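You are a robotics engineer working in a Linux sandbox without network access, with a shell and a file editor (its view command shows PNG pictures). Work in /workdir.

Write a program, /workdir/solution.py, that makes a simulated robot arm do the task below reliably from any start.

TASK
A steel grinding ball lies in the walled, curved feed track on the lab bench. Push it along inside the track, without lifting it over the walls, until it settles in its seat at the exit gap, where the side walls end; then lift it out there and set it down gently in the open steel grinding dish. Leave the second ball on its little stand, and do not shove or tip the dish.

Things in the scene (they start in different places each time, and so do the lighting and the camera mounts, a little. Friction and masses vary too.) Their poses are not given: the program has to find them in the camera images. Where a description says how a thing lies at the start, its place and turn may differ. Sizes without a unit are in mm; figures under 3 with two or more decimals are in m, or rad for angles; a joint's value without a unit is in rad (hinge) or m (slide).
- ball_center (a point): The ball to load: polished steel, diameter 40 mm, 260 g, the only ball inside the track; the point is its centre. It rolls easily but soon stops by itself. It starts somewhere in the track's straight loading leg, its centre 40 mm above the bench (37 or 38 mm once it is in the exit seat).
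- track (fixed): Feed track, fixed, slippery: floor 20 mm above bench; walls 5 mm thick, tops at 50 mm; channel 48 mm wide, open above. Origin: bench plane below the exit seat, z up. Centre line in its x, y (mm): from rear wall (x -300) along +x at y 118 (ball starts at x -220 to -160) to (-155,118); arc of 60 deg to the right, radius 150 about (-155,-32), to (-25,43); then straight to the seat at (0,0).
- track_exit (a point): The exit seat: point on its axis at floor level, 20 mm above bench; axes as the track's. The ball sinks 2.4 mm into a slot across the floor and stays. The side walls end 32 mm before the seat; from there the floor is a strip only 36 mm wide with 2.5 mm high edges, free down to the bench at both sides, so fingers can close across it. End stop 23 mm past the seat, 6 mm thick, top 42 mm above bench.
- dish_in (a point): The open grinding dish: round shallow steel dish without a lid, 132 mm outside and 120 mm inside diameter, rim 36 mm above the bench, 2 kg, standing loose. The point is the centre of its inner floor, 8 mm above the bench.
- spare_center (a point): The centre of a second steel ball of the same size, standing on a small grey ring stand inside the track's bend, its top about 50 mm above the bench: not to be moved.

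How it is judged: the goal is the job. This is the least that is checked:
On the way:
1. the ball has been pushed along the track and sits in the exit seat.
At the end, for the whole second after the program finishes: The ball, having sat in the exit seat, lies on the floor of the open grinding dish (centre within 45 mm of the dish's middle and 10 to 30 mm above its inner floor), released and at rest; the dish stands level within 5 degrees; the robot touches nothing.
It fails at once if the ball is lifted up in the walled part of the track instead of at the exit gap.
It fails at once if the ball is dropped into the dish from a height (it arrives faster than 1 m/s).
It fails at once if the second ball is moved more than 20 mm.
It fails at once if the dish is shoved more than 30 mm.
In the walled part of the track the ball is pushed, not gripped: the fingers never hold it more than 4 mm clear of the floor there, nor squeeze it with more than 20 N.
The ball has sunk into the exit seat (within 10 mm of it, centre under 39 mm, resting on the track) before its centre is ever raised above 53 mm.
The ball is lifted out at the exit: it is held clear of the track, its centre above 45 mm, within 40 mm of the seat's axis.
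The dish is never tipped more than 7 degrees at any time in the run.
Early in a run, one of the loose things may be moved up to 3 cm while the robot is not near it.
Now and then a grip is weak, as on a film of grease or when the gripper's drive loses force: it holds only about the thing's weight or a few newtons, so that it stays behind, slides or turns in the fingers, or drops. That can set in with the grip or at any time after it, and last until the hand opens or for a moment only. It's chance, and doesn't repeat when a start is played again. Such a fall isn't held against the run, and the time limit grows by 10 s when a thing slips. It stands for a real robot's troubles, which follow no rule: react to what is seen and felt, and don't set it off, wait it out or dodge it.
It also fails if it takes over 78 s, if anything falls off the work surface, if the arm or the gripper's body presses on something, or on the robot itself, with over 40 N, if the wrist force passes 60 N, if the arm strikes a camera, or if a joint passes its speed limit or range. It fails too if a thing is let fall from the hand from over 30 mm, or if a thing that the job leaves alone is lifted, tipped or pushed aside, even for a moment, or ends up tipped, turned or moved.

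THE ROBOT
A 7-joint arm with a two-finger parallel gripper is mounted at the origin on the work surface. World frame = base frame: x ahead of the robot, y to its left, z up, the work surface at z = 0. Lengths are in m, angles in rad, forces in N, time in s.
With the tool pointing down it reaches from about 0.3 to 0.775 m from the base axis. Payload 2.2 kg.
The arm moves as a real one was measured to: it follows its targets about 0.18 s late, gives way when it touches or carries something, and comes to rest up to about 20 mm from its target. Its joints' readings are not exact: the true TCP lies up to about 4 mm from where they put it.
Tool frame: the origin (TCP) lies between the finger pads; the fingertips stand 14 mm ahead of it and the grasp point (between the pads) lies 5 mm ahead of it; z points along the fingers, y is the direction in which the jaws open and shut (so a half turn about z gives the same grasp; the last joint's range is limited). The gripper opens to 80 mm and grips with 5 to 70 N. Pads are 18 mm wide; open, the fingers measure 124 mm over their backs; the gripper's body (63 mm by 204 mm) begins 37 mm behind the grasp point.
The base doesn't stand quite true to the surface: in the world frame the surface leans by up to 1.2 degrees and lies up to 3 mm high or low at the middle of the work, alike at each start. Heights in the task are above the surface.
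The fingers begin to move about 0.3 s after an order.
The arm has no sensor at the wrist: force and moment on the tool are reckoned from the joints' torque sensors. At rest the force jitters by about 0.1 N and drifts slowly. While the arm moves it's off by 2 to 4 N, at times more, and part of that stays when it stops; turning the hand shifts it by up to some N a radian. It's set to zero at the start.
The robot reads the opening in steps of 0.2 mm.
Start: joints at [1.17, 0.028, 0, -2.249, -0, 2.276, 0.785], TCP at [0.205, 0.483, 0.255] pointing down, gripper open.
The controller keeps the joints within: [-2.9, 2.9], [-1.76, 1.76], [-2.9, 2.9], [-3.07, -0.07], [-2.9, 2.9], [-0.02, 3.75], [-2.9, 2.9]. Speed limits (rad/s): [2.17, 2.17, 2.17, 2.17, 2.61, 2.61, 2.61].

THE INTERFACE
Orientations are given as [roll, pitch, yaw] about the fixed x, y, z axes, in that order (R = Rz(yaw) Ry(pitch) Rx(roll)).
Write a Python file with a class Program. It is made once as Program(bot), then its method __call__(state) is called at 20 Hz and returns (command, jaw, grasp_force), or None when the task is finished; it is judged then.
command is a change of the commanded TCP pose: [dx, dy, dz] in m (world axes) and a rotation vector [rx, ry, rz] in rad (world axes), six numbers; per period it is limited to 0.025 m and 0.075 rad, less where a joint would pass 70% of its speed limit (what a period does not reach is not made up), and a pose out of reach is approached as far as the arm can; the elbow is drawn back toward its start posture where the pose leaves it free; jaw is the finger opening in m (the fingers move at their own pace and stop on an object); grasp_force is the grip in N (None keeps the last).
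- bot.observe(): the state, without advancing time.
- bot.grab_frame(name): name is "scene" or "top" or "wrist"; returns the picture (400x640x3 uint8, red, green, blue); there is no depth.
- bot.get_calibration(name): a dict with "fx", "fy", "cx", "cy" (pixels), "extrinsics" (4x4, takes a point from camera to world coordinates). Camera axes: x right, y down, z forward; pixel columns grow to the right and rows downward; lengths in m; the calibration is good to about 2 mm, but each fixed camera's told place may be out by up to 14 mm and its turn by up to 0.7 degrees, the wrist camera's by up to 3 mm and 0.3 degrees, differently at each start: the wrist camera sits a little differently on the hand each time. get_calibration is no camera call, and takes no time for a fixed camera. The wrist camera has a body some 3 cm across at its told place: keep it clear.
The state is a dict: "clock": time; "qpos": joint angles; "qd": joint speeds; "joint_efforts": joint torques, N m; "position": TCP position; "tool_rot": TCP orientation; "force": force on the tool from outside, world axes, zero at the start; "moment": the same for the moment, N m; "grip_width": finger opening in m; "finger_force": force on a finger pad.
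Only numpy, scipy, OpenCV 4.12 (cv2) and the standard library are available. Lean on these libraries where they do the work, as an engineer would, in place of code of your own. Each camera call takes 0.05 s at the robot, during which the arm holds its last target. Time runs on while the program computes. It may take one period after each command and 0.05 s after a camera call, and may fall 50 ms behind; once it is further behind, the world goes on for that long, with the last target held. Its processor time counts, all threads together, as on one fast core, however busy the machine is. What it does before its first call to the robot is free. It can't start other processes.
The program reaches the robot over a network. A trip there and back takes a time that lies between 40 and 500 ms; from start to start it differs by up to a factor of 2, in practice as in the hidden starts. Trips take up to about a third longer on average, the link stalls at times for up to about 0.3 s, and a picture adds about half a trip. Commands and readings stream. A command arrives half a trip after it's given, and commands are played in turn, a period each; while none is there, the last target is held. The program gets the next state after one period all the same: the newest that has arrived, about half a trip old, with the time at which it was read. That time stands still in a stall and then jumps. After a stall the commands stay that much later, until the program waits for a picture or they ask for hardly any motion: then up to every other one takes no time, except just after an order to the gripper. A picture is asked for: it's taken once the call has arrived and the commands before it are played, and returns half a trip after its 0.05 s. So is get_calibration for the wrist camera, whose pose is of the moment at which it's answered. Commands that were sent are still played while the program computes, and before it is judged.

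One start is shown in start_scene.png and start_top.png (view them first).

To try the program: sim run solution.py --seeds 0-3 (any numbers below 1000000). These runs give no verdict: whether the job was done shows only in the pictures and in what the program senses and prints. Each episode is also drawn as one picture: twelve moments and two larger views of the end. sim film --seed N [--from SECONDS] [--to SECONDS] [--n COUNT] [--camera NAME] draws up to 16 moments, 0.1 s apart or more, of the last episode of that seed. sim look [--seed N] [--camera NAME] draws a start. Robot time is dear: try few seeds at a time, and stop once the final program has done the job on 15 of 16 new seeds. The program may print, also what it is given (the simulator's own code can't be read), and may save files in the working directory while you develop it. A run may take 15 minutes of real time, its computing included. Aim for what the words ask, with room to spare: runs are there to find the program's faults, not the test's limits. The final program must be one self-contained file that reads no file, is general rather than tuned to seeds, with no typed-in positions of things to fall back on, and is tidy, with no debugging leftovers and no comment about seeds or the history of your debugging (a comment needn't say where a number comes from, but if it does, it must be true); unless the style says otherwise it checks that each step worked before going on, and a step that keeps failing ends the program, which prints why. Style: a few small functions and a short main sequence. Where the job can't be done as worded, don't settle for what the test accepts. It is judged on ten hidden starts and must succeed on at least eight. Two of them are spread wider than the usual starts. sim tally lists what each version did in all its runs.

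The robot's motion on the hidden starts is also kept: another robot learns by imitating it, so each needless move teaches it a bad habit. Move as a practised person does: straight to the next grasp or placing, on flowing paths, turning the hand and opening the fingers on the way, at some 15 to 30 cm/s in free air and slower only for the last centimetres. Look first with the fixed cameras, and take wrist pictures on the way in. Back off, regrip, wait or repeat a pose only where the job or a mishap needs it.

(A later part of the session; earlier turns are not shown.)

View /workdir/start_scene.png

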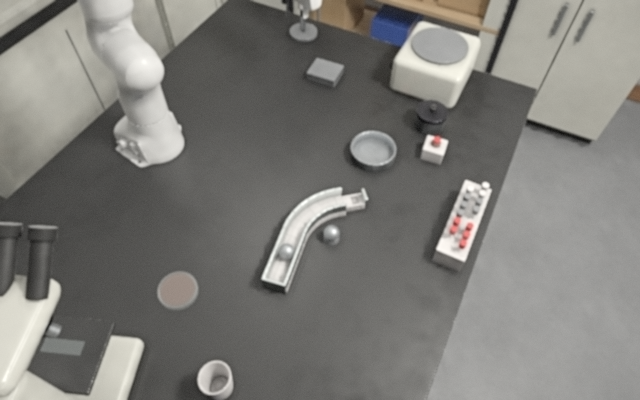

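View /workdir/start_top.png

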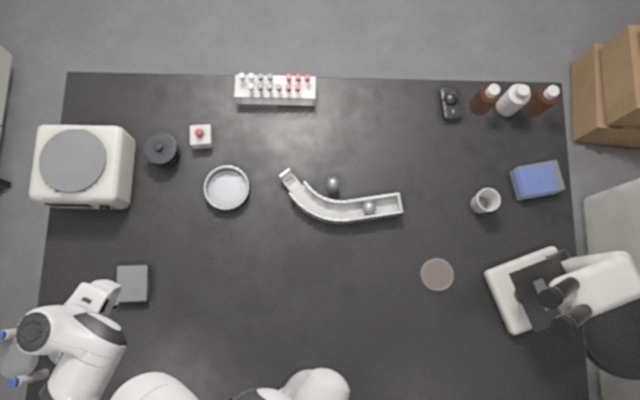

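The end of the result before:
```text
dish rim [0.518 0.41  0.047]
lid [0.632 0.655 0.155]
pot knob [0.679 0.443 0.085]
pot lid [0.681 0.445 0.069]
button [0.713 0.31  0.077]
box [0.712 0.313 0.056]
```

```bash
cd /workdir; cat > solution.py <<'E'
"""Push a steel ball along its feed track into the exit seat, then set it in the dish.

The top camera gives the layout and the wrist camera refines it on the way in; both
match the edges of the known shapes. Motions are generators that yield one command
a period. A hand pose is (x, y, z, yaw) of the TCP, with the fingers pointing down.
"""
from collections import deque

import cv2
import numpy as np
from scipy.interpolate import BSpline
from scipy.optimize import least_squares
from scipy.spatial import cKDTree
from scipy.spatial.transform import Rotation

cv2.setNumThreads(1)

# Things. Heights are above the bench; s runs along the track from its rear wall.
BALL_R = 0.020
LEG, ARC_R, ARC = 0.145, 0.150, np.radians(60)
SEAT_S = LEG + ARC_R * ARC + 0.050
TRACK_FLOOR, WALL_TOP, SEATED_Z = 0.020, 0.050, 0.0376
DISH_R, DISH_INNER_R, DISH_RIM, DISH_FLOOR = 0.066, 0.060, 0.036, 0.008

# Hand.
TIP, GRASP, PAD_HALF = 0.014, 0.005, 0.009
OPEN, RELEASE, GRIP_FORCE = 0.062, 0.052, 30.0
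FINGER_ROW = 310  # the fingers hide the wrist picture below this row

# Motion.
DT, FAST, PUSH, SLOW, ACCEL = 0.05, 0.28, 0.11, 0.03, 0.6
YAW_ARM = 0.2  # metres of path that one radian of turn counts for
PUSH_Z, CLEAR_Z, CARRY_Z, LOOK_Z, SEARCH_Z = 0.049, 0.076, 0.12, 0.165, 0.28
BUMP_FORCE = 14.0
MAX_STEPS = 8


class Failure(Exception):
    """A step did not work; the message says why."""


# ---------------------------------------------------------------- shapes
# An outline is rows of (point, inward normal); a frame is (x, y, z, yaw).

def heading(angle):
    return np.stack([np.cos(angle), np.sin(angle), 0 * angle], -1)


def up(height):
    return np.array([0, 0, height, 0.0])


def turned(points, yaw):
    c, s = np.cos(yaw), np.sin(yaw)
    return points @ np.array([[c, s, 0], [-s, c, 0], [0, 0, 1]])


def placed(outline, frame):
    return turned(outline[:, :3], frame[3]) + frame[:3], turned(outline[:, 3:], frame[3])


def centre_line(s, side=0.0, z=0.0):
    """Points and headings in the track's frame, `side` to the left of its middle."""
    turn = np.clip((s - LEG) / ARC_R, 0, ARC)
    run, r = s - LEG - ARC_R * turn, ARC_R + side
    cos, sin = np.cos(turn), np.sin(turn)
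    return np.stack([r * sin + run * cos - 0.155, r * cos - run * sin - 0.032, z + 0 * s], -1), -turn


def side_edges(start, end, half_width, z):
    rows = []
    for sign in (-1, 1):
        points, angle = centre_line(np.arange(start, end, 0.005), sign * half_width, z)
        rows.append(np.hstack([points, heading(angle - sign * np.pi / 2)]))
    return np.vstack(rows)


def end_edge(s, half_width, z, facing):
    points, angle = centre_line(np.full(11, s), np.linspace(-half_width, half_width, 11), z)
    return np.hstack([points, facing * heading(angle)])


def ring(radius, z, count=72):
    out = heading(np.linspace(0, 2 * np.pi, count, endpoint=False))
    return np.hstack([radius * out + [0, 0, z], -out])


def rectangle(x0, x1, half_y):
    return np.mgrid[x0:x1:8j, -half_y:half_y:15j, 0:1].reshape(3, -1).T


TRACK_OUTER = np.vstack([side_edges(0, SEAT_S - 0.033, 0.029, WALL_TOP),
                         side_edges(SEAT_S - 0.025, SEAT_S + 0.022, 0.018, 0.0225),
                         end_edge(-0.005, 0.025, WALL_TOP, 1),
                         end_edge(SEAT_S + 0.029, 0.015, 0.042, -1)])
TRACK = TRACK_OUTER, side_edges(0.003, SEAT_S - 0.033, 0.024, WALL_TOP)
DISH = ring(DISH_R, DISH_RIM), ring(DISH_INNER_R, DISH_RIM)
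HAND_BODY = np.vstack([rectangle(-0.032, 0.032, 0.102), rectangle(0.032, 0.095, 0.022)])
OPEN_FINGERS = rectangle(-0.011, 0.011, 0.050)


def track_pose(track, s, z):
    """Hand pose over the track's middle at `s`, facing the exit."""
    point, angle = centre_line(np.asarray(s, float), z=z)
    return np.concatenate([turned(point, track[3]), angle[..., None]], -1) + track


def track_place(track, points):
    """The s of the nearest point of the centre line, and the distance from it."""
    s = np.arange(0, SEAT_S + 0.023, 0.0005)
    distance, index = cKDTree(track_pose(track, s, 0)[:, :2]).query(points[..., :2])
    return s[index], distance


# ---------------------------------------------------------------- vision

class View:
    """A picture with its camera; rows from `last_row` down are not used."""

    def __init__(self, image, lens, pose, last_row=400):
        self.grey = cv2.cvtColor(image, cv2.COLOR_RGB2GRAY).astype(np.float32)
        self.eye, self.focal, self.last_row = pose[:3, 3], lens["fx"], last_row
        matrix = [[lens["fx"], 0, lens["cx"]], [0, lens["fy"], lens["cy"]], [0, 0, 1]]
        self.projection = matrix @ np.linalg.inv(pose)[:3]

    def pixels(self, points):
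        h = points @ self.projection[:, :3].T + self.projection[:, 3]
        return h[..., :2] / h[..., 2:]

    def sees(self, uv):
        return ((uv > 3) & (uv < [self.grey.shape[1] - 4, self.last_row - 4])).all(-1)

    def plan_edges(self, corner, size, z, cell):
        """Edge field of a square of the plane at height `z`, drawn from above."""
        to_image = self.projection @ [[cell, 0, corner[0]], [0, cell, corner[1]], [0, 0, z], [0, 0, 1]]
        grey = self.grey[:self.last_row]
        plan, seen = (cv2.warpPerspective(image, to_image, (int(size / cell),) * 2,
                                          flags=cv2.INTER_LINEAR | cv2.WARP_INVERSE_MAP)
                      for image in (grey, np.ones_like(grey)))
        return edge_field(plan, 0.8, 5) * (cv2.erode(seen, np.ones((7, 7)))[..., None] > 0.99)


def edge_field(grey, blur, half_strength):
    """Image gradient, scaled so that faint and strong edges count nearly alike."""
    grey = cv2.GaussianBlur(grey, (0, 0), blur)
    dx, dy = cv2.Sobel(grey, -1, 1, 0, scale=1 / 8), cv2.Sobel(grey, -1, 0, 1, scale=1 / 8)
    strength = cv2.magnitude(dx, dy) + half_strength
    return cv2.merge([dx / strength, dy / strength])


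def sample(image, uv):
    return cv2.remap(image, uv.astype(np.float32), None, cv2.INTER_LINEAR)


def unit(vectors):
    return vectors / np.linalg.norm(vectors, axis=-1, keepdims=True)


def search(view, outline, near, reach, yaws, cell):
    """The frame within `reach` of `near` whose outline best encloses something bright."""
    middle = outline[:, :3].mean(0) * [1, 1, 0]
    half = int(np.linalg.norm(outline[:, :2] - middle[:2], axis=1).max() / cell) + 2
    corner = (near[:3] + turned(middle, near[3]))[:2] - reach
    z = near[2] + np.median(outline[:, 2])
    field = view.plan_edges(corner - half * cell, 2 * (reach + half * cell), z, cell)
    found = []
    for yaw in near[3] + np.radians(yaws):
        points, normals = placed(outline, np.r_[-turned(middle, yaw), yaw])
        flat = view.eye + (points + near[:3] + turned(middle, near[3]) - view.eye) * (
            (z - view.eye[2]) / (points[:, 2:] + near[2] - view.eye[2]))
        column, row = (np.rint((flat[:, :2] - corner - reach) / cell).astype(int) + half).clip(0, 2 * half).T
        template = np.zeros((2 * half + 1, 2 * half + 1, 2), np.float32)
        np.add.at(template, (row, column), normals[:, :2])
        _, score, _, at = cv2.minMaxLoc(cv2.matchTemplate(field, template, cv2.TM_CCORR))
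        found.append((score, np.r_[corner + cell * np.array(at) - turned(middle, yaw)[:2], near[2], yaw]))
    return max(found, key=lambda f: f[0])[1]


def fit_edges(view, shape, start, spread, reaches, bright=0):
    """Draw shape(x) onto the picture's edges; returns x and the share of it that fits.

    The first `bright` points of the shape prefer edges that are brighter inside.
    """
    x, spread = np.array(start), np.array(spread)
    grey = cv2.GaussianBlur(view.grey, (0, 0), 0.8)
    for reach in reaches:
        points, normals = shape(x)
        uv = view.pixels(points)
        inward = unit(view.pixels(points + 1e-4 * normals) - uv)
        offsets = np.arange(-reach, reach + 0.1, 0.25)
        lines = uv[:, None] + offsets[:, None] * inward[:, None]
        rise = sample(grey, lines + 0.7 * inward[:, None]) - sample(grey, lines - 0.7 * inward[:, None])
        strength = abs(rise)
        strength[:bright][rise[:bright] < 0] *= 0.3
        peak = (strength * np.exp(-0.5 * (offsets / reach) ** 2)).argmax(1)
        each, seen = np.arange(len(uv)), view.sees(uv)
        use = seen & (strength[each, peak] > 3) & (abs(offsets[peak]) < reach)
        if use.sum() < 12:
            return x, 0.0
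        hits, inward = lines[each, peak][use], inward[use]

        def misfit(x):
            gaps = np.sum((view.pixels(shape(x)[0][use]) - hits) * inward, 1)
            return np.r_[gaps, (x - start) / spread]

        fit = least_squares(misfit, x, loss="soft_l1", f_scale=0.7, x_scale=spread, max_nfev=6)
        x = fit.x
    return x, np.sum(abs(fit.fun[:len(hits)]) < 1.5) / seen.sum()


def locate(view, thing, near, reach, yaws=(0,), cell=0.002, height_spread=0.005):
    """Frame of the track or the dish, or None if it is not within `reach` of `near`."""
    outer, outline = thing[0], np.vstack(thing)
    frame = search(view, outer, near, reach, yaws, cell)
    spread = [0.01, 0.01, height_spread, 0.02]
    cell_pixels = cell * view.focal / np.linalg.norm(view.eye[2] - near[2] - outer[0, 2])
    if cell_pixels < 2.5:  # too far away to tell a wall's two edges apart
        outline = outer
    frame, share = fit_edges(view, lambda x: placed(outline, x), frame, spread,
                             (round(1.5 * cell_pixels + 2), 3, 2), len(outer))
    return frame if share > 0.55 else None


def silhouette(view, centres, count):
    """Points and inward normals of the outline that balls at `centres` show a camera."""
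    ray = (centres - view.eye)[..., None, :]
    squeeze = (BALL_R / np.linalg.norm(ray, axis=-1, keepdims=True)) ** 2
    first = unit(np.cross(ray, [1, 0, 0]))
    angle = np.linspace(0, 2 * np.pi, count, endpoint=False)[:, None]
    out = np.cos(angle) * first + np.sin(angle) * np.cross(unit(ray), first)
    return view.eye + ray * (1 - squeeze) + BALL_R * np.sqrt(1 - squeeze) * out, -out


def locate_ball(view, candidates):
    """Centre of the ball that shows best among the candidate centres, or None."""
    candidates = candidates[view.sees(view.pixels(candidates))]
    if not len(candidates):
        return None
    radius = BALL_R * view.focal / np.median(view.eye[2] - candidates[:, 2])
    field = edge_field(view.grey, max(1, radius / 25), 1)
    scores = []
    for chunk in np.array_split(candidates, len(candidates) // 4000 + 1):
        uv = view.pixels(silhouette(view, chunk, 24)[0])
        out, edge = unit(uv - uv.mean(1, keepdims=True)), sample(field, uv)
        across = abs(np.sum(edge * out, -1))
        along = abs(edge[..., 0] * out[..., 1] - edge[..., 1] * out[..., 0])
        scores.append(np.mean((across - along) * view.sees(uv), 1))
    scores = np.concatenate(scores)
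    centre, share = fit_edges(view, lambda x: silhouette(view, x, 60), candidates[scores.argmax()],
                              [0.005, 0.005, 0.003], (round(2 + radius / 12), 3, 2))
    return centre if scores.max() > 0.3 and share > 0.55 else None


def clearest_yaw(centre, yaw, *parts):
    """The yaw nearest `yaw` that keeps each (footprint, obstacles, margin) clear."""
    options = yaw + np.radians(np.arange(-90, 91, 5))
    options = options[abs(options - np.arctan2(centre[1], centre[0]) - 0.3) < 2.2]  # last joint's range
    cost = 0.005 * abs(options - yaw)
    for footprint, obstacles, margin in parts:
        tree = cKDTree(obstacles)
        gaps = [tree.query((turned(footprint, option) + centre[:3])[:, :2])[0].min() for option in options]
        cost += np.maximum(margin - np.array(gaps), 0)
    return options[cost.argmin()]


# ---------------------------------------------------------------- motion

def tool_matrix(state):
    matrix = np.eye(4)
    matrix[:3, :3] = Rotation.from_euler("xyz", state["tool_rot"]).as_matrix()
    matrix[:3, 3] = state["position"]
    return matrix


class Arm:
    """Leads the hand along smooth paths and trims away the arm's standing error."""

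    def __init__(self, bot):
        self.bot, self.state = bot, bot.observe()
        self.pose = np.r_[self.state["position"], self.state["tool_rot"][2]]
        self.trail = deque([self.pose[:3]] * 2, maxlen=16)
        self.speed, self.jaw, self.trimmed_at = 0.0, self.state["grip_width"], -1.0
        self.lens = bot.get_calibration("wrist")
        self.mount = np.linalg.inv(tool_matrix(bot.observe())) @ self.lens["extrinsics"]

    def look(self):
        """A wrist picture, posed as the hand was when the 0.05 s call began."""
        before = self.bot.observe()
        image = self.bot.grab_frame("wrist")
        self.state = self.bot.observe()
        back = 0.05 / max(self.state["clock"] - before["clock"], 0.05)
        tool = (1 - back) * tool_matrix(self.state) + back * tool_matrix(before)
        return View(image, self.lens, tool @ self.mount, FINGER_ROW)

    def off_path(self):
        """From the hand to the path just commanded, so that mere lag does not count."""
        trail = np.array(self.trail) - self.state["position"]
        starts, runs = trail[:-1], np.diff(trail, axis=0)
        share = -np.sum(starts * runs, 1) / (np.sum(runs * runs, 1) + 1e-12)
        gaps = starts + share.clip(0, 1)[:, None] * runs
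        return gaps[np.linalg.norm(gaps, axis=1).argmin()]

    def step(self, pose, trim=(1, 1, 1)):
        command = np.r_[pose[:3] - self.pose[:3], 0, 0, pose[3] - self.pose[3]]
        fresh, self.trimmed_at = self.state["clock"] > self.trimmed_at, self.state["clock"]
        if fresh and np.linalg.norm(self.state["force"]) < BUMP_FORCE / 2:
            command[:3] += 0.12 * self.off_path().clip(-0.01, 0.01) * trim
            command[3:5] += 0.05 * np.cross(tool_matrix(self.state)[:3, 2], [0, 0, -1])[:2]
        self.pose = pose
        self.trail.append(pose[:3])
        return command, self.jaw, GRIP_FORCE

    def move(self, *poses, top=FAST, end=0.0, creep=False, stop=lambda: False):
        """Flow through `poses`, rounding the corners; False if `stop` cut it short."""
        control = np.vstack([self.pose, *poses])
        degree = min(2, len(control) - 1)
        knots = np.r_[[0] * degree, np.linspace(0, 1, len(control) - degree + 1), [1] * degree]
        path = BSpline(knots, control, degree)(np.linspace(0, 1, 300))
        length = np.r_[0, np.cumsum(np.linalg.norm(np.diff(path, axis=0) * [1, 1, 1, YAW_ARM], axis=1))]
        done = 0.0
        while done < length[-1]:
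            if stop():
                self.speed = 0.0
                return False
            left = length[-1] - done
            self.speed = min(top, self.speed + ACCEL * DT, np.sqrt(end ** 2 + 1.5 * ACCEL * left),
                             SLOW + 3 * left if creep else FAST)
            done += self.speed * DT
            yield self.step(np.array([np.interp(done, length, axis) for axis in path.T]))
        self.speed = min(self.speed, end)
        return True

    def hold(self, until, limit, trim=(1, 1, 1)):
        """Stay until `until()` holds, for at most `limit` seconds; returns whether it did."""
        self.speed = 0.0
        for _ in range(round(limit / DT)):
            if until():
                return True
            if np.abs(self.state["qd"]).max() < 0.05:
                self.trail.extend([self.pose[:3]] * 3)
            yield self.step(self.pose, trim)
        return until()

    def within(self, distance):
        return np.linalg.norm(self.state["position"] - self.pose[:3]) < distance

    def bumped(self):
        return np.linalg.norm(self.state["force"]) > BUMP_FORCE

    def holding(self):
        return abs(self.state["grip_width"] - 2 * BALL_R) < 0.008

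    def above(self, z):
        """The pose straight above the present one, at height `z` or higher."""
        return self.pose + up(max(z - self.pose[2], 0))


# ---------------------------------------------------------------- the job

class Program:
    def __init__(self, bot):
        self.bot, self.arm = bot, Arm(bot)
        self.track = self.dish = self.spare = self.clutter = None
        self.job = self.run()

    def __call__(self, state):
        self.arm.state = state
        try:
            return next(self.job, None)
        except Failure as reason:
            print(f"Stopped: {reason}")
            return None

    def run(self):
        self.survey()
        ball = yield from self.approach()
        has_sat = False
        for _ in range(MAX_STEPS):
            s, aside = track_place(self.track, ball)
            seated = aside < 0.012 and abs(s - SEAT_S) < 0.005
            has_sat |= seated
            if aside < 0.012 and not seated:
                ball = yield from self.push(s)
            elif not has_sat:
                raise Failure("the ball left the track before it sat in the seat")
            elif self.in_dish(ball):
                print("Done: the ball lies in the dish.")
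                return
            else:
                if (yield from self.pick(ball, seated)) and (yield from self.carry()):
                    yield from self.set_down()
                ball = yield from self.find_ball()
        raise Failure(f"the ball is not in the dish after {MAX_STEPS} pushes and grasps")

    def survey(self):
        """Find the track, the dish and the clutter around them in the top picture."""
        lens = self.bot.get_calibration("top")
        view = View(self.bot.grab_frame("top"), lens, np.array(lens["extrinsics"]))
        ahead, reach = np.array([0.5, 0, 0, 0]), 0.55  # the arm's working area
        self.track = locate(view, TRACK, ahead, reach, np.arange(0, 360, 6), 0.006, 1e-4)
        self.dish = locate(view, DISH, ahead, reach, (0,), 0.003, 1e-4)
        if self.track is None or self.dish is None:
            raise Failure("the top picture does not show both the track and the dish")
        corner, cell = ahead[:2] - 0.7, 0.004
        edges = np.linalg.norm(view.plan_edges(corner, 1.4, 0, cell), axis=2)
        points = np.argwhere(edges.T > 0.45) * cell + corner
        rays = np.c_[points, np.zeros(len(points))] - view.eye
        raised = view.eye + rays * (1 - DISH_RIM / view.eye[2])
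        self.clutter = points[(track_place(self.track, raised)[1] > 0.05)
                              & (np.linalg.norm(raised[:, :2] - self.dish[:2], axis=1) > DISH_R + 0.02)]

    def approach(self):
        """Fly over the loading leg, closing the fingers; refine the layout and find the ball."""
        arm = self.arm
        arm.jaw = 0.0
        over = track_pose(self.track, 0.10, LOOK_Z)
        yield from arm.move(over + up(0.05), over, end=0.06)
        view = arm.look()
        seen = locate(view, TRACK, self.track, 0.04, (-3, 0, 3))
        if seen is None:
            raise Failure("the wrist camera does not find the track")
        # The top camera knows the track's turn better than the joints know the hand's.
        twist, hand = self.track[3] - seen[3], arm.state["position"]
        arm.mount[:3] = turned(arm.mount[:3].T, -twist).T
        track = np.r_[hand + turned(seen[:3] - hand, twist), self.track[3]]
        shift = track - self.track
        self.track, self.dish, self.clutter = track, self.dish + shift, self.clutter + shift[:2]
        ball = locate_ball(view, self.in_channel(seen, BALL_R, LEG + 0.06))
        if ball is None:
            raise Failure("the wrist camera does not find the ball in the loading leg")
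        return hand + turned(ball - hand, twist)

    @staticmethod
    def in_channel(track, start, end):
        """Places the ball's centre may have along a stretch of the track."""
        s, side = np.mgrid[start:end:0.0015, -0.0045:0.005:0.0015].reshape(2, -1)
        return turned(centre_line(s, side, TRACK_FLOOR + BALL_R)[0], track[3]) + track[:3]

    def in_dish(self, points):
        return np.linalg.norm(points[..., :2] - self.dish[:2], axis=-1) < DISH_INNER_R - 0.015

    def push(self, s):
        """Push the ball from `s` into the seat with shut fingers; returns where it then is."""
        arm = self.arm
        arm.jaw = 0.0
        reach = BALL_R + PAD_HALF
        hand_s, hand_aside = track_place(self.track, arm.pose)
        behind = arm.pose[2] < self.track[2] + PUSH_Z + 0.005 and hand_aside < 0.01 and hand_s < s
        start = hand_s if behind else max(s - reach - 0.016, (s - BALL_R) / 2)
        route = track_pose(self.track, np.linspace(start, SEAT_S - reach, 24), PUSH_Z)
        clear = True
        if not behind:
            entry = route[0] + up(CLEAR_Z - PUSH_Z)
            yield from arm.move(arm.above(CLEAR_Z + 0.02) * 0.5 + (entry + up(0.03)) * 0.5, entry + up(0.02), entry, end=0.08)
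            yield from arm.hold(lambda: arm.state["grip_width"] < 0.004, 1.5)
            clear = yield from arm.move(route[0] + up(0.012), route[0], route[1:], top=PUSH, creep=True, stop=arm.bumped)
        else:
            clear = yield from arm.move(route[1:], top=PUSH, creep=True, stop=arm.bumped)
        if clear:
            yield from arm.hold(lambda: arm.within(0.003) or arm.bumped(), 0.8)
            view = arm.look()
            track = locate(view, TRACK, self.track, 0.014)
            if track is not None:
                self.track = track
                ball = locate_ball(view, self.in_channel(track, SEAT_S - 0.04, SEAT_S + 0.005) - [0, 0, 0.002])
                if ball is not None:
                    return ball
        return (yield from self.find_ball())

    def pick(self, ball, seated):
        """Open the fingers on the way, come down over the ball and grip it."""
        arm = self.arm
        if seated:
            yaw = self.track[3] - ARC
        else:
            low = np.vstack([placed(TRACK_OUTER, self.track)[0], placed(DISH[0], self.dish)[0]])[:, :2]
            yaw = clearest_yaw(ball, arm.pose[3], (HAND_BODY, self.clutter, 0.02),
                               (OPEN_FINGERS, np.vstack([low, self.clutter]), 0.015))
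        grip = np.r_[ball, yaw] + up(GRASP)
        over = np.r_[ball[:2], self.track[2] + CLEAR_Z + 0.004, yaw]
        if arm.pose[2] < over[2] - 0.01:  # out of the channel before the fingers spread
            yield from arm.move(arm.above(over[2] - 0.016), end=0.1)
            arm.jaw = OPEN
            yield from arm.move(arm.above(over[2]), over + up(0.003), over - up(0.005), top=0.1, end=0.06)
        else:
            arm.jaw = OPEN
            yield from arm.move(over + up(0.03), over, end=0.06)
        if not (yield from arm.move(grip, creep=True, stop=arm.bumped)):
            return False
        yield from arm.hold(lambda: arm.within(0.004), 0.8)
        arm.jaw = 0.0
        yield from arm.hold(lambda: arm.state["finger_force"] > 0.5 * GRIP_FORCE, 1.0)
        return arm.holding()

    def carry(self):
        """Lift the ball and bring it over the dish; False if it slips out."""
        arm = self.arm
        yaw = clearest_yaw(self.dish, arm.pose[3], (HAND_BODY, self.clutter, 0.035))
        over = np.r_[self.dish[:3], yaw] + up(CARRY_Z)
        lift = arm.above(over[2] + 0.005)
        nearly = over + 0.3 * (lift - over) * [1, 1, 1, 0]
        yield from arm.move((arm.pose + lift) / 2, lift, nearly, over, end=0.05, stop=lambda: not arm.holding())
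        if not arm.holding():
            return False
        dish = locate(arm.look(), DISH, self.dish, 0.05)
        if dish is None:
            raise Failure("the wrist camera does not find the dish")
        self.dish = dish
        return True

    def set_down(self):
        """Lower the ball onto the dish's floor and let go."""
        arm = self.arm
        down = np.r_[self.dish[:3], arm.pose[3]] + up(DISH_FLOOR + BALL_R + GRASP - 0.003)
        yield from arm.move(down + up(0.06), down + up(0.03), down, creep=True,
                            stop=lambda: arm.bumped() or not arm.holding())
        yield from arm.hold(lambda: arm.within(0.004) or not arm.holding(), 0.6, trim=(1, 1, 0))
        arm.jaw = RELEASE
        yield from arm.hold(lambda: arm.state["grip_width"] > RELEASE - 0.005, 1.5, trim=(0, 0, 0))

    def find_ball(self):
        """Rise and look for the ball below the hand, from higher up if need be."""
        arm = self.arm
        yield from arm.move(arm.above(self.track[2] + CARRY_Z))
        yield from arm.hold(lambda: arm.within(0.006), 0.6)
        view = arm.look()
        grid = np.mgrid[-0.06:0.06:0.002, -0.06:0.06:0.002, 0:1].reshape(3, -1).T + np.r_[arm.pose[:2], 0]
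        grid[:, 2] = np.select([self.in_dish(grid), track_place(self.track, grid)[1] < 0.012],
                               [self.dish[2] + DISH_FLOOR, self.track[2] + TRACK_FLOOR], self.track[2]) + BALL_R
        ball = locate_ball(view, grid)
        if ball is None:
            raise Failure("the ball is lost")
        return ball
E
cat > mkdev.py <<'E'
import sys
s=open('solution.py').read()
s+='''
import pickle,os,time
_L={'log':[],'views':[],'ev':[]}
np.set_printoptions(precision=4,suppress=True,linewidth=200)
_P=[None]
def _wrap(name):
    f=globals()[name]
    def g(*a,**k):
        t=time.process_time(); r=f(*a,**k)
        if name=='fit_edges': print('     fit',r[0],'%.2f'%r[1])
        else:
            print('  %.2f'%_P[0].arm.state['clock'],name,r,'%.3f'%(time.process_time()-t))
            if name.startswith('locate'): _L['views'].append((name,a[0].__dict__,a[1:],k,r))
        return r
    globals()[name]=g
for n in ('locate','locate_ball','clearest_yaw','fit_edges'): _wrap(n)
def _wg(name):
    f=getattr(Program,name)
    def g(s,*a):
        print('%.2f'%s.arm.state['clock'],name,*a); _L['ev'].append((len(_L['log']),name))
        return (yield from f(s,*a))
    setattr(Program,name,g)
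for n in ('approach','push','pick','carry','set_down','find_ball'): _wg(n)
_c=Program.__call__
def _call(s,st):
    _P[0]=s
    r=_c(s,st)
    HOOK
    _L['log'].append((st,s.arm.pose,s.arm.jaw,None if r is None else r[0]))
    if r is None:
        _L['track']=s.track;_L['dish']=s.dish;_L['clutter']=s.clutter
        pickle.dump(_L,open('/workdir/d/r%d.pk'%os.getpid(),'wb')); print('pid',os.getpid())
    return r
Program.__call__=_call
'''.replace('HOOK',open(sys.argv[1]).read().strip().replace('\n','\n    ') if len(sys.argv)>1 else 'pass')
open('dev.py','w').write(s)
E
cat > show.py <<'E'
import sys,pickle,numpy as np,cv2
from solution import *
np.set_printoptions(precision=1,suppress=True,linewidth=200,floatmode='fixed')
def views(L):
    ims={}
    for name,d,a,k,r in L['views']:
        v=View.__new__(View); v.__dict__=d
        im=ims.setdefault(d['eye'].tobytes(),cv2.cvtColor(d['grey'].astype('u1'),cv2.COLOR_GRAY2BGR))
        if r is None: continue
        p=silhouette(v,r,40)[0] if name=='locate_ball' else placed(np.vstack(a[0]),r)[0]
        for u in v.pixels(p): cv2.circle(im,tuple(np.rint(u).astype(int).tolist()),1,(0,0,255),-1)
    return list(ims.values())
if __name__=='__main__':
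  mode=sys.argv[1]; rows=[]
  for pid in sys.argv[2:]:
    L=pickle.load(open(f'd/r{pid}.pk','rb')); ev=dict(L['ev'])
    if 'l' in mode:
      for i,(st,p,j,c) in enumerate(L['log']):
        if i in ev: print('--',ev[i])
        if i%2==0 and i>45:
            s,a=track_place(L['track'],st['position'])
            print('%.2f'%st['clock'],p[:3]*1e3,st['position']*1e3,'s %.0f a %.1f'%(s*1e3,a*1e3),st['force'],'%.0f %.1f %.1f'%(j*1e3,st['grip_width']*1e3,st['finger_force']))
    rows+=views(L)[1:]
  rows+=[rows[0]*0]*(-len(rows)%4)
  m=np.vstack([np.hstack(rows[i:i+4]) for i in range(0,len(rows),4)])
  cv2.imwrite('m.png',cv2.resize(m,None,fx=.75,fy=.75,interpolation=cv2.INTER_AREA))
E
python3 mkdev.py; sim run dev.py --seeds 10
```

```text
seed 10: ran (16.31 s, 0.3 s of it while the program computed)
  peaks (forces smoothed over 0.04 s; joint_speed as a share of its limit): {'wrist_N': 11.66, 'joint_speed': 0.31}
  printed:
         fit [0.6218 0.0896 0.     1.2386] 1.00
      0.03 locate [0.6218 0.0896 0.     1.2386] 0.255
         fit [ 0.5109  0.4103  0.     -0.    ] 1.00
      0.03 locate [ 0.5109  0.4103  0.     -0.    ] 0.032
    0.03 approach
         fit [ 0.6266  0.0722 -0.0026  1.2132] 0.99
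      3.05 locate [ 0.6266  0.0722 -0.0026  1.2132] 0.020
         fit [ 0.4496 -0.0651  0.0361] 0.95
      3.05 locate_ball [ 0.4496 -0.0651  0.0361] 0.020
    3.05 push 0.1095
         fit [0.6224 0.0837 0.0002 1.2476] 0.74
      7.77 locate [0.6224 0.0837 0.0002 1.2476] 0.014
         fit [0.6229 0.0826 0.0351] 0.90
      7.77 locate_ball [0.6229 0.0826 0.0351] 0.024
    7.77 pick [0.6229 0.0826 0.0351] True
    9.97 carry
      9.97 clearest_yaw 0.20035326015804888 0.010
         fit [ 0.5062  0.4056 -0.0023  0.012 ] 0.70
      11.93 locate [ 0.5062  0.4056 -0.0023  0.012 ] 0.012
    11.93 set_down
    13.88 find_ball
         fit [0.5068 0.4083 0.029 ] 1.00
      14.94 locate_ball [0.5068 0.4083 0.029 ] 0.029
    Done: the ball lies in the dish.
    pid 5720
seed 10 drawn, picture: /workdir/pics/film_5_10.png
1 run
```

```bash
cd /workdir; python3 show.py l 5720
```

View /workdir/m.png

View /workdir/pics/film_5_10.png

```text
-- approach
2.68 [439.1 -47.4 180.5] [402.2  10.2 202.7] s 156 a 68.0 [-0.8  1.1  0.8] 0 0.5 0.0
2.78 [443.7 -58.0 172.3] [414.1 -11.3 196.4] s 144 a 49.3 [-1.8  0.0  0.2] 0 0.5 0.0
2.88 [445.1 -61.0 165.0] [425.2 -29.5 189.2] s 130 a 33.0 [-0.7  0.2  0.7] 0 0.5 0.0
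-- push
3.10 [443.7 -67.2 156.6] [441.6 -52.9 170.5] s 113 a 10.0 [-1.3 -0.5  1.5] 0 0.5 0.0
3.20 [441.7 -76.7 143.3] [444.3 -55.3 163.7] s 112 a 6.7 [-1.0 -0.4  1.8] 0 0.5 0.0
3.30 [439.0 -89.1 124.7] [445.4 -56.1 159.0] s 111 a 5.4 [-1.0  0.9  2.8] 0 0.5 0.0
3.40 [ 436.6 -100.0  105.2] [445.7 -61.2 153.1] s 106 a 3.5 [-0.7  2.3  3.8] 0 0.5 0.0
3.50 [ 435.4 -105.6   88.4] [445.2 -72.4 143.1] s 96 a 0.5 [0.7 2.3 1.9] 0 0.5 0.0
3.60 [ 435.1 -107.2   75.6] [443.0 -86.8 128.0] s 82 a 2.1 [0.4 1.4 1.3] 0 0.5 0.0
3.70 [ 435.1 -107.2   71.9] [439.1 -99.3 110.1] s 68 a 2.4 [ 0.1 -0.5  2.7] 0 0.5 0.0
3.80 [ 435.1 -107.2   64.4] [ 434.9 -106.0   92.7] s 60 a 0.5 [ 0.3 -0.7  2.4] 0 0.5 0.0
3.90 [ 435.1 -107.2   53.4] [ 432.2 -107.3   79.6] s 58 a 1.7 [-0.4 -0.4  0.4] 0 0.5 0.0
4.00 [ 437.1 -101.4   46.4] [ 432.1 -105.5   71.6] s 60 a 2.3 [ 0.4 -0.7  1.3] 0 0.5 0.0
4.10 [440.7 -91.0  46.4] [ 433.3 -103.3   65.1] s 62 a 1.9 [-0.1 -0.4  0.7] 0 0.5 0.0
4.20 [444.3 -80.6  46.4] [ 434.5 -101.3   58.0] s 65 a 1.3 [-0.6 -1.5  0.8] 0 0.5 0.0
4.30 [447.9 -70.2  46.4] [436.9 -96.7  52.6] s 70 a 0.6 [-0.7 -0.6 -0.0] 0 0.5 0.0
4.40 [451.5 -59.8  46.4] [440.9 -88.9  50.2] s 78 a 0.7 [-0.6 -1.7 -0.3] 0 0.5 0.0
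4.50 [455.0 -49.4  46.4] [445.4 -80.3  49.9] s 88 a 2.3 [-1.0 -2.7 -0.3] 0 0.5 0.0
4.60 [458.6 -39.0  46.4] [449.7 -71.4  50.2] s 98 a 3.6 [-1.3 -3.2 -0.4] 0 0.5 0.2
4.70 [462.0 -29.7  46.4] [453.6 -61.6  50.3] s 108 a 4.1 [-2.7 -3.1 -1.0] 0 0.5 0.2
4.80 [464.6 -22.8  46.4] [457.1 -50.8  49.8] s 120 a 4.0 [-3.4 -2.4 -0.5] 0 0.5 0.3
4.90 [467.3 -16.6  46.4] [460.1 -40.2  48.9] s 131 a 3.5 [-2.9 -2.0 -0.9] 0 0.5 0.2
5.00 [470.2 -10.7  46.4] [462.6 -30.9  47.8] s 140 a 2.9 [-2.1 -1.3 -0.7] 0 0.5 0.2
5.10 [473.4  -4.9  46.4] [464.8 -23.5  46.7] s 148 a 2.6 [-2.5 -1.2 -0.5] 0 0.5 0.2
5.20 [476.9   0.7  46.4] [467.2 -17.1  45.8] s 155 a 2.5 [-2.9 -2.0 -0.4] 0 0.5 0.3
5.30 [480.5   6.2  46.4] [470.1 -11.2  45.3] s 162 a 2.8 [-2.3 -1.9 -0.4] 0 0.5 0.2
5.40 [484.4  11.5  46.4] [473.4  -5.4  45.1] s 169 a 3.2 [-1.7 -1.2 -0.3] 0 0.5 0.2
5.50 [488.6  16.6  46.4] [477.2   0.4  45.1] s 176 a 3.7 [-1.8 -0.3  0.6] 0 0.5 0.2
5.60 [492.9  21.6  46.4] [481.2   6.2  45.1] s 183 a 4.0 [-2.9 -0.1  1.0] 0 0.5 0.2
5.70 [497.5  26.3  46.4] [485.0  11.8  45.1] s 190 a 4.0 [-3.4 -0.6  1.4] 0 0.5 0.2
5.80 [502.3  30.9  46.4] [489.0  17.1  45.3] s 197 a 4.1 [-3.9 -1.0  0.7] 0 0.5 0.2
5.90 [507.3  35.2  46.4] [493.3  22.0  45.7] s 204 a 4.2 [-2.2  0.2 -0.7] 0 0.5 0.2
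6.00 [512.4  39.3  46.4] [497.8  26.7  46.1] s 210 a 4.4 [-1.5 -0.2 -0.4] 0 0.5 0.4
6.10 [517.8  43.2  46.4] [502.5  31.1  46.4] s 217 a 4.7 [-1.9 -0.5 -0.9] 0 0.5 0.2
6.20 [523.3  46.8  46.4] [507.5  35.3  46.6] s 224 a 5.0 [-2.0  0.0 -0.5] 0 0.5 0.2
6.30 [528.9  50.2  46.4] [512.6  39.2  46.7] s 230 a 5.3 [-2.5  0.8  0.1] 0 0.5 0.2
6.40 [534.7  53.3  46.4] [517.9  43.0  46.6] s 237 a 5.5 [-2.6  1.8  0.7] 0 0.5 0.2
6.50 [540.7  56.2  46.4] [523.4  46.5  46.5] s 244 a 5.8 [-2.6  1.1  1.5] 0 0.5 0.2
6.60 [546.7  58.8  46.4] [528.9  49.9  46.4] s 250 a 6.0 [-1.0  0.5  2.0] 0 0.5 0.2
6.70 [552.9  61.2  46.4] [534.7  52.9  46.2] s 258 a 6.2 [-1.6 -0.0  1.0] 0 0.5 0.3
6.80 [559.2  63.3  46.4] [540.6  55.8  46.1] s 264 a 6.3 [-1.8  0.2  0.6] 0 0.5 0.2
6.90 [565.5  65.0  46.4] [546.6  58.4  46.0] s 271 a 6.5 [-1.8  0.9  0.1] 0 0.5 0.2
7.00 [572.5  66.7  46.4] [552.6  60.6  46.0] s 278 a 6.6 [-1.6  1.0 -0.4] 0 0.5 0.2
7.10 [580.9  68.4  46.4] [558.9  62.7  46.0] s 285 a 6.8 [-1.7  0.1 -0.4] 0 0.5 0.2
7.20 [587.6  69.7  46.4] [565.3  64.6  46.1] s 292 a 6.8 [-0.4  1.1 -0.9] 0 0.5 0.2
7.30 [592.4  70.7  46.4] [572.4  66.7  46.3] s 300 a 6.5 [-1.2  0.2  1.6] 0 0.5 0.2
7.40 [595.2  71.2  46.4] [579.8  68.8  46.5] s 307 a 6.0 [-1.3  1.4  2.0] 0 0.5 0.2
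7.50 [595.2  71.2  46.4] [586.2  70.4  46.5] s 314 a 5.6 [-1.5  1.5  2.2] 0 0.5 0.2
7.60 [595.2  71.2  46.4] [591.2  71.1  46.0] s 319 a 6.0 [-2.4  1.4  0.8] 0 0.5 0.0
-- pick
7.82 [595.2  71.2  50.9] [595.2  70.1  44.1] s 322 a 7.7 [-1.4  1.7  0.6] 0 0.5 0.1
7.92 [595.2  71.2  61.4] [595.4  70.3  44.0] s 322 a 7.6 [-1.8  1.5  0.8] 0 0.5 0.1
8.02 [595.6  71.4  69.1] [595.9  70.3  44.3] s 323 a 7.7 [-2.0  1.5  0.4] 62 0.5 0.1
8.12 [599.8  73.1  77.8] [597.4  70.3  46.4] s 324 a 8.0 [-1.8  1.6 -1.0] 62 0.5 0.0
8.22 [608.3  76.6  81.6] [599.1  70.5  51.8] s 326 a 8.2 [-1.2  1.3 -1.4] 62 0.5 0.0
8.32 [617.5  80.3  81.5] [601.4  71.4  60.6] s 329 a 7.7 [0.6 1.7 0.6] 62 0.5 0.0
8.42 [622.9  82.6  75.3] [605.8  73.9  70.0] s 334 a 6.1 [-0.1  1.5  0.4] 62 3.2 0.0
8.52 [622.9  82.6  70.7] [611.6  77.5  76.8] s 340 a 3.7 [-0.6  1.3  0.2] 62 12.0 0.0
8.62 [622.9  82.6  59.5] [615.9  81.0  80.0] s 345 a 1.1 [-1.0  1.3  2.3] 62 22.0 0.0
8.72 [622.9  82.6  51.3] [617.5  82.7  78.7] s 347 a 0.3 [-0.9  1.3  2.9] 62 32.0 0.0
8.82 [622.9  82.6  45.4] [616.4  82.7  72.4] s 346 a 0.5 [-1.0  1.0  2.4] 62 42.0 0.0
8.92 [622.9  82.6  41.1] [615.0  81.9  63.3] s 344 a 0.3 [-0.9  0.8  2.4] 62 52.0 0.0
9.02 [622.9  82.6  40.1] [615.0  80.9  54.5] s 344 a 1.1 [0.1 0.6 2.1] 62 60.2 0.0
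9.12 [622.9  82.6  40.1] [616.2  80.5  47.7] s 345 a 1.7 [ 0.3 -0.8  1.8] 62 61.7 0.0
9.22 [622.9  82.6  40.1] [618.2  80.7  43.5] s 347 a 2.0 [-0.2 -0.9  0.7] 62 62.0 0.0
9.32 [622.9  82.6  40.1] [620.4  81.2  42.2] s 350 a 1.8 [-0.7 -0.9 -0.6] 0 62.0 0.0
9.42 [622.9  82.6  40.1] [622.6  82.0  42.7] s 352 a 1.6 [-0.2 -0.8 -1.1] 0 62.0 0.0
9.52 [622.9  82.6  40.1] [624.1  82.6  43.6] s 354 a 1.3 [-0.5 -0.5 -2.1] 0 62.0 0.0
9.62 [622.9  82.6  40.1] [624.9  83.0  44.1] s 354 a 1.1 [-0.6 -0.3 -2.6] 0 62.0 0.0
9.72 [622.9  82.6  40.1] [625.2  83.1  44.1] s 354 a 0.9 [-0.8 -0.2 -2.2] 0 59.2 0.0
9.82 [622.9  82.6  40.1] [625.4  83.1  43.7] s 354 a 1.0 [-0.9 -0.1 -1.9] 0 50.4 0.0
9.92 [622.9  82.6  40.1] [625.5  83.1  42.8] s 355 a 1.1 [-1.1  0.2 -1.3] 0 40.4 0.0
-- carry
10.02 [622.9  82.6  44.6] [625.6  83.1  42.5] s 355 a 1.1 [-2.4  0.2  2.1] 0 38.8 30.0
10.12 [622.9  82.6  55.1] [625.7  83.1  42.5] s 355 a 1.1 [-3.0  0.2  2.9] 0 38.8 30.0
10.22 [622.9  82.6  71.6] [625.7  83.1  42.6] s 355 a 1.1 [-2.9  0.2  1.2] 0 38.8 30.0
10.32 [622.9  82.6  94.1] [626.1  83.0  43.3] s 356 a 1.2 [-1.2  0.6 -4.1] 0 38.8 30.0
10.42 [618.2  96.2 113.5] [627.9  83.1  47.3] s 357 a 1.5 [-1.6  1.3 -6.4] 0 38.8 30.0
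10.52 [609.1 122.1 118.4] [630.9  83.5  59.0] s 360 a 1.7 [-1.0  1.2 -7.2] 0 38.8 30.0
10.62 [599.8 148.5 120.3] [632.9  87.3  78.9] s 363 a 1.6 [ 0.8 -0.7 -4.0] 0 38.8 30.0
10.72 [590.6 174.9 120.8] [630.4 101.1  98.7] s 363 a 15.7 [ 3.1 -1.6 -2.0] 0 38.8 30.0
10.82 [581.3 201.3 120.5] [621.7 125.6 110.5] s 360 a 41.4 [ 2.3 -1.2  1.2] 0 38.8 30.0
10.92 [572.0 227.8 120.1] [608.2 155.3 113.8] s 352 a 73.2 [ 0.1 -0.3 -0.7] 0 38.8 30.0
11.02 [562.8 254.2 119.7] [593.1 184.7 113.0] s 343 a 105.0 [ 0.0  0.9 -1.1] 0 38.8 30.0
11.12 [553.5 280.6 119.2] [579.0 211.6 111.9] s 335 a 134.2 [ 0.1  0.5 -1.9] 0 38.8 30.0
11.22 [544.3 307.0 118.8] [566.7 236.8 111.9] s 328 a 161.3 [ 1.1  0.8 -4.4] 0 38.8 30.0
11.32 [535.1 333.3 118.4] [555.8 261.7 113.1] s 322 a 187.9 [ 1.1  0.3 -2.7] 0 38.8 30.0
11.42 [527.1 356.0 118.0] [544.1 286.3 114.6] s 316 a 214.3 [ 1.3  0.3 -3.1] 0 38.8 30.0
11.52 [520.7 374.2 117.8] [532.1 311.0 116.2] s 308 a 240.9 [ 1.4 -0.7 -1.9] 0 38.8 30.0
11.62 [515.9 387.9 117.5] [520.9 334.8 119.4] s 302 a 266.5 [ 1.0 -0.1 -2.0] 0 38.8 30.0
11.72 [512.7 396.9 117.4] [512.2 355.9 123.6] s 300 a 288.9 [ 0.9  0.9 -2.9] 0 38.8 30.0
-- set_down
11.82 [511.7 398.6 113.6] [506.9 373.0 126.5] s 300 a 306.7 [-0.1  1.3 -2.9] 0 38.8 30.0
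12.03 [509.4 401.5 101.7] [505.9 392.4 124.8] s 301 a 325.9 [ 0.0  2.3 -2.3] 0 38.8 30.0
12.13 [506.8 404.8  83.7] [507.5 393.6 121.5] s 302 a 326.8 [ 0.5  2.0 -0.8] 0 38.8 30.0
12.23 [506.2 405.6  65.4] [507.8 393.9 115.0] s 302 a 326.9 [ 1.0  0.9 -0.1] 0 38.8 30.0
12.33 [506.2 405.6  52.1] [507.1 394.3 103.0] s 302 a 327.5 [ 1.0 -0.1 -0.8] 0 38.8 30.0
12.43 [506.2 405.6  42.6] [506.4 396.1  85.7] s 302 a 329.5 [ 1.4 -0.3  0.0] 0 38.8 30.0
12.53 [506.2 405.6  35.7] [505.7 398.2  66.8] s 302 a 331.6 [-0.5  1.8 -2.0] 0 38.8 30.0
12.63 [506.2 405.6  30.7] [505.6 400.1  50.8] s 302 a 333.5 [ 0.2  1.4 -2.1] 0 38.8 30.0
12.73 [506.2 405.6  27.7] [506.0 402.2  39.8] s 302 a 335.5 [ 0.4  1.6 -1.6] 0 38.8 30.0
12.83 [506.2 405.6  27.7] [508.7 404.8  39.2] s 304 a 337.5 [ 0.4  0.9 -0.4] 0 38.8 30.0
12.93 [506.2 405.6  27.7] [509.7 406.7  39.0] s 306 a 339.1 [ 0.1 -0.3  3.1] 0 38.8 30.0
13.03 [506.2 405.6  27.7] [510.1 407.8  39.0] s 306 a 340.1 [-0.2 -0.8  3.2] 0 38.8 30.0
13.13 [506.2 405.6  27.7] [510.2 408.3  39.0] s 306 a 340.6 [-0.1 -0.4  3.3] 0 38.8 30.0
13.23 [506.2 405.6  27.7] [510.2 408.6  39.0] s 306 a 340.9 [-0.1 -0.6  3.6] 0 38.8 30.0
13.33 [506.2 405.6  27.7] [510.3 408.8  39.0] s 306 a 341.1 [-0.3 -0.6  3.2] 0 38.8 30.0
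13.43 [506.2 405.6  27.7] [510.3 409.0  39.0] s 307 a 341.3 [-0.2 -0.5  3.1] 52 38.8 30.0
13.53 [506.2 405.6  27.7] [510.4 409.1  39.0] s 307 a 341.4 [-0.2 -0.4  3.4] 52 38.8 30.0
13.63 [506.2 405.6  27.7] [510.4 409.2  39.0] s 307 a 341.4 [-0.3 -0.5  3.5] 52 38.8 30.0
13.73 [506.2 405.6  27.7] [510.4 409.2  39.0] s 307 a 341.4 [-0.3 -0.4  3.4] 52 39.0 17.1
13.83 [506.2 405.6  27.7] [510.3 409.4  38.3] s 307 a 341.7 [0.6 0.3 2.0] 52 45.9 0.0
-- find_ball
13.93 [506.2 405.6  32.2] [509.8 409.6  36.6] s 306 a 342.0 [1.1 0.6 2.3] 52 51.3 0.0
14.03 [506.2 405.6  42.7] [509.4 409.6  35.2] s 306 a 342.0 [1.3 0.8 2.5] 52 52.0 0.0
14.13 [506.2 405.6  59.2] [509.4 409.6  35.0] s 306 a 342.0 [1.3 0.9 2.7] 52 52.0 0.0
14.23 [506.2 405.6  80.3] [510.0 409.7  36.0] s 306 a 342.1 [0.9 1.1 0.6] 52 52.0 0.0
14.33 [506.2 405.6  98.1] [512.3 411.2  42.5] s 309 a 343.1 [-0.6  2.9 -1.7] 52 52.0 0.0
14.43 [506.2 405.6 110.9] [514.7 412.9  56.7] s 312 a 344.2 [-0.9  1.9 -2.9] 52 52.0 0.0
14.53 [506.2 405.6 118.7] [515.7 413.5  76.7] s 313 a 344.6 [ 0.7  1.3 -1.7] 52 52.0 0.0
14.63 [506.2 405.6 120.2] [515.1 412.8  97.4] s 312 a 344.1 [-0.0  3.0 -1.6] 52 52.0 0.0
14.73 [506.2 405.6 120.2] [512.9 410.9 113.3] s 310 a 342.7 [-0.1  3.2 -0.3] 52 52.0 0.0
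14.83 [506.2 405.6 120.2] [509.9 408.5 121.7] s 306 a 340.9 [ 0.6  3.8 -1.0] 52 52.0 0.0
```

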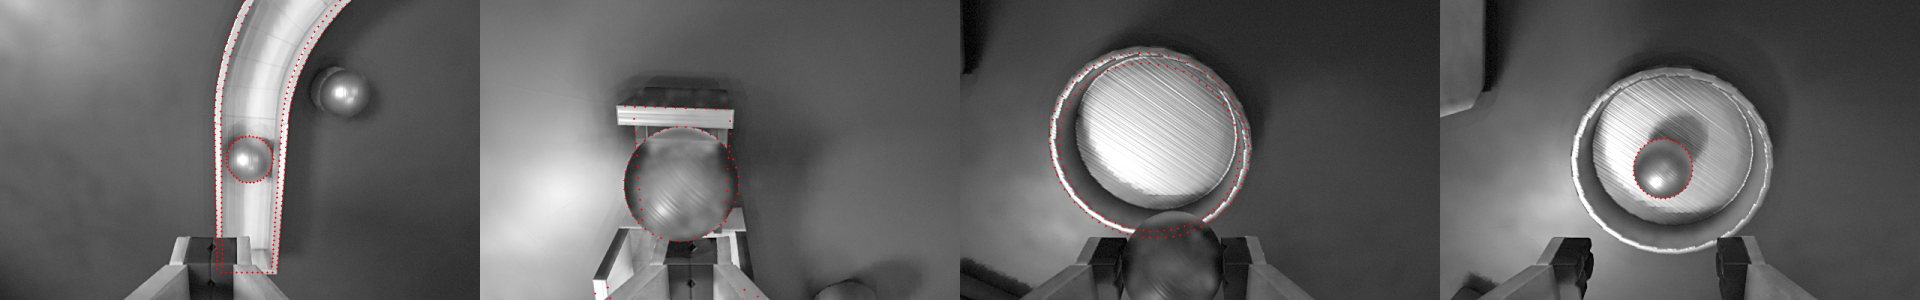

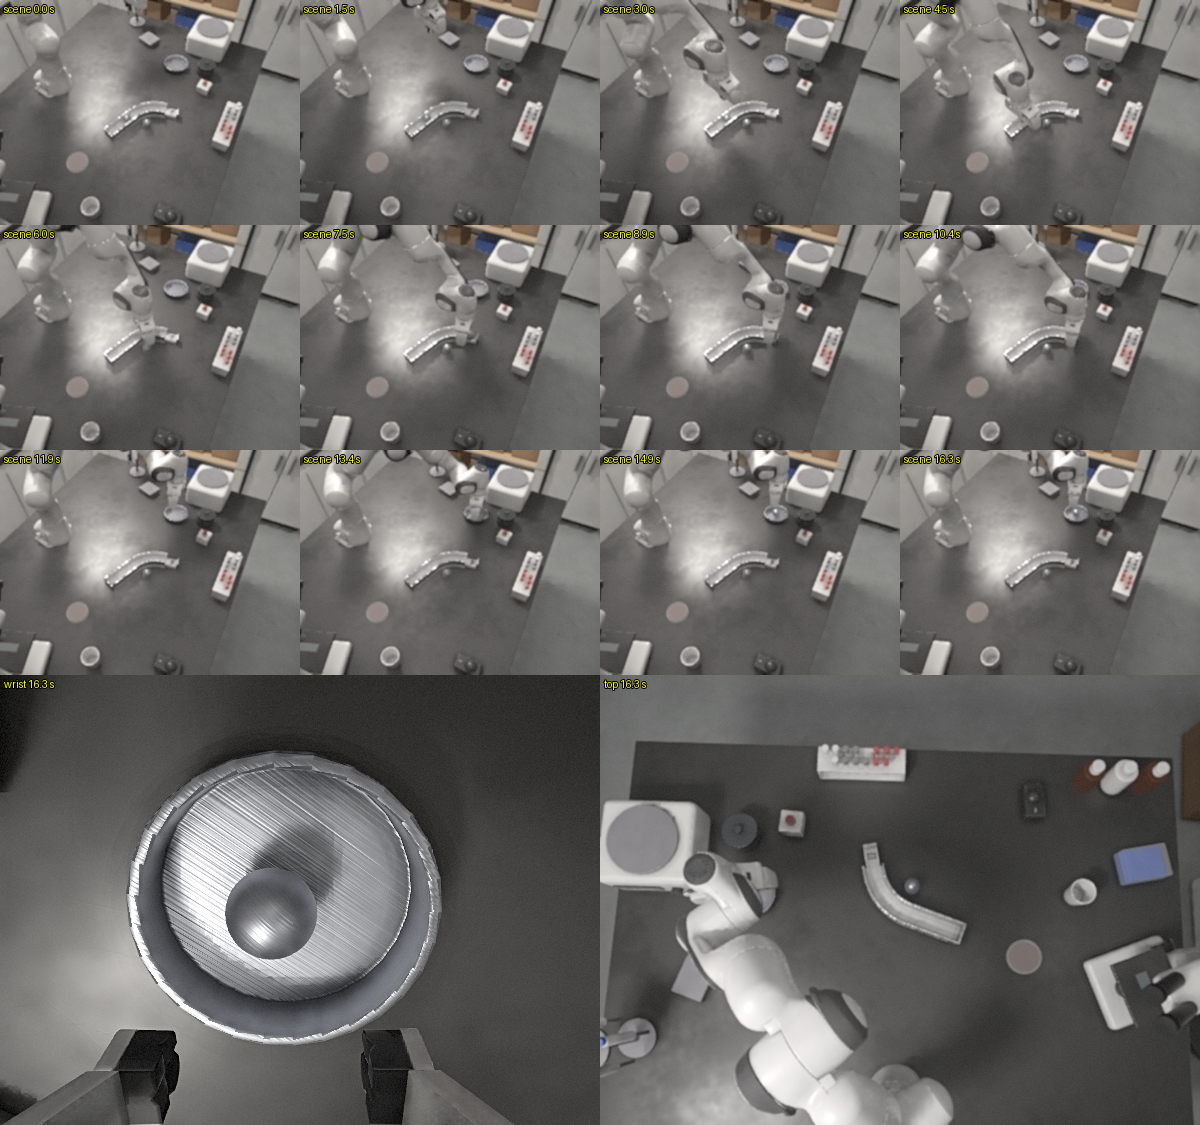

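```bash
cd /workdir; cat > t6.py <<'E'
import pickle,sys
from solution import *
np.set_printoptions(precision=4,suppress=True)
L=pickle.load(open('d/r5720.pk','rb'))
for name,d,a,k,r in L['views']:
    v=View.__new__(View); v.__dict__=d
    if name=='locate' and len(a[0][0])==72 and d['last_row']<400:
        f=search(v,DISH[0],a[1],.05,(0,),.002); print(a[1],f)
        for o,rs in((DISH[0],(9,5,3,2)),(DISH[0],(14,8,4,2)),(np.vstack(DISH),(9,5,3,2))):
            print(fit_edges(v,lambda x:placed(o,x),f,[.01,.01,.005,.02],rs,72))
        A=d['grey']
    if name=='locate' and len(a[0][0])!=72: B=d['grey']
cv2.imwrite('m.png',cv2.resize(np.hstack([A[:,100:450],B[:,100:450]]),None,fx=2,fy=2))
E
python3 t6.py
```

View /workdir/m.png

```text
[ 0.5125  0.3976 -0.0026 -0.    ] [ 0.5065  0.4056 -0.0026 -0.    ]
(array([ 0.506 ,  0.4066, -0.0051, -0.0206]), np.float64(0.9841269841269841))
(array([ 0.506 ,  0.4066, -0.0052, -0.0251]), np.float64(0.9841269841269841))
(array([ 0.506 ,  0.4065, -0.0047, -0.0596]), np.float64(0.7014925373134329))
[ WARN:0@0.500] global loadsave.cpp:1063 imwrite_ Unsupported depth image for selected encoder is fallbacked to CV_8U.
```

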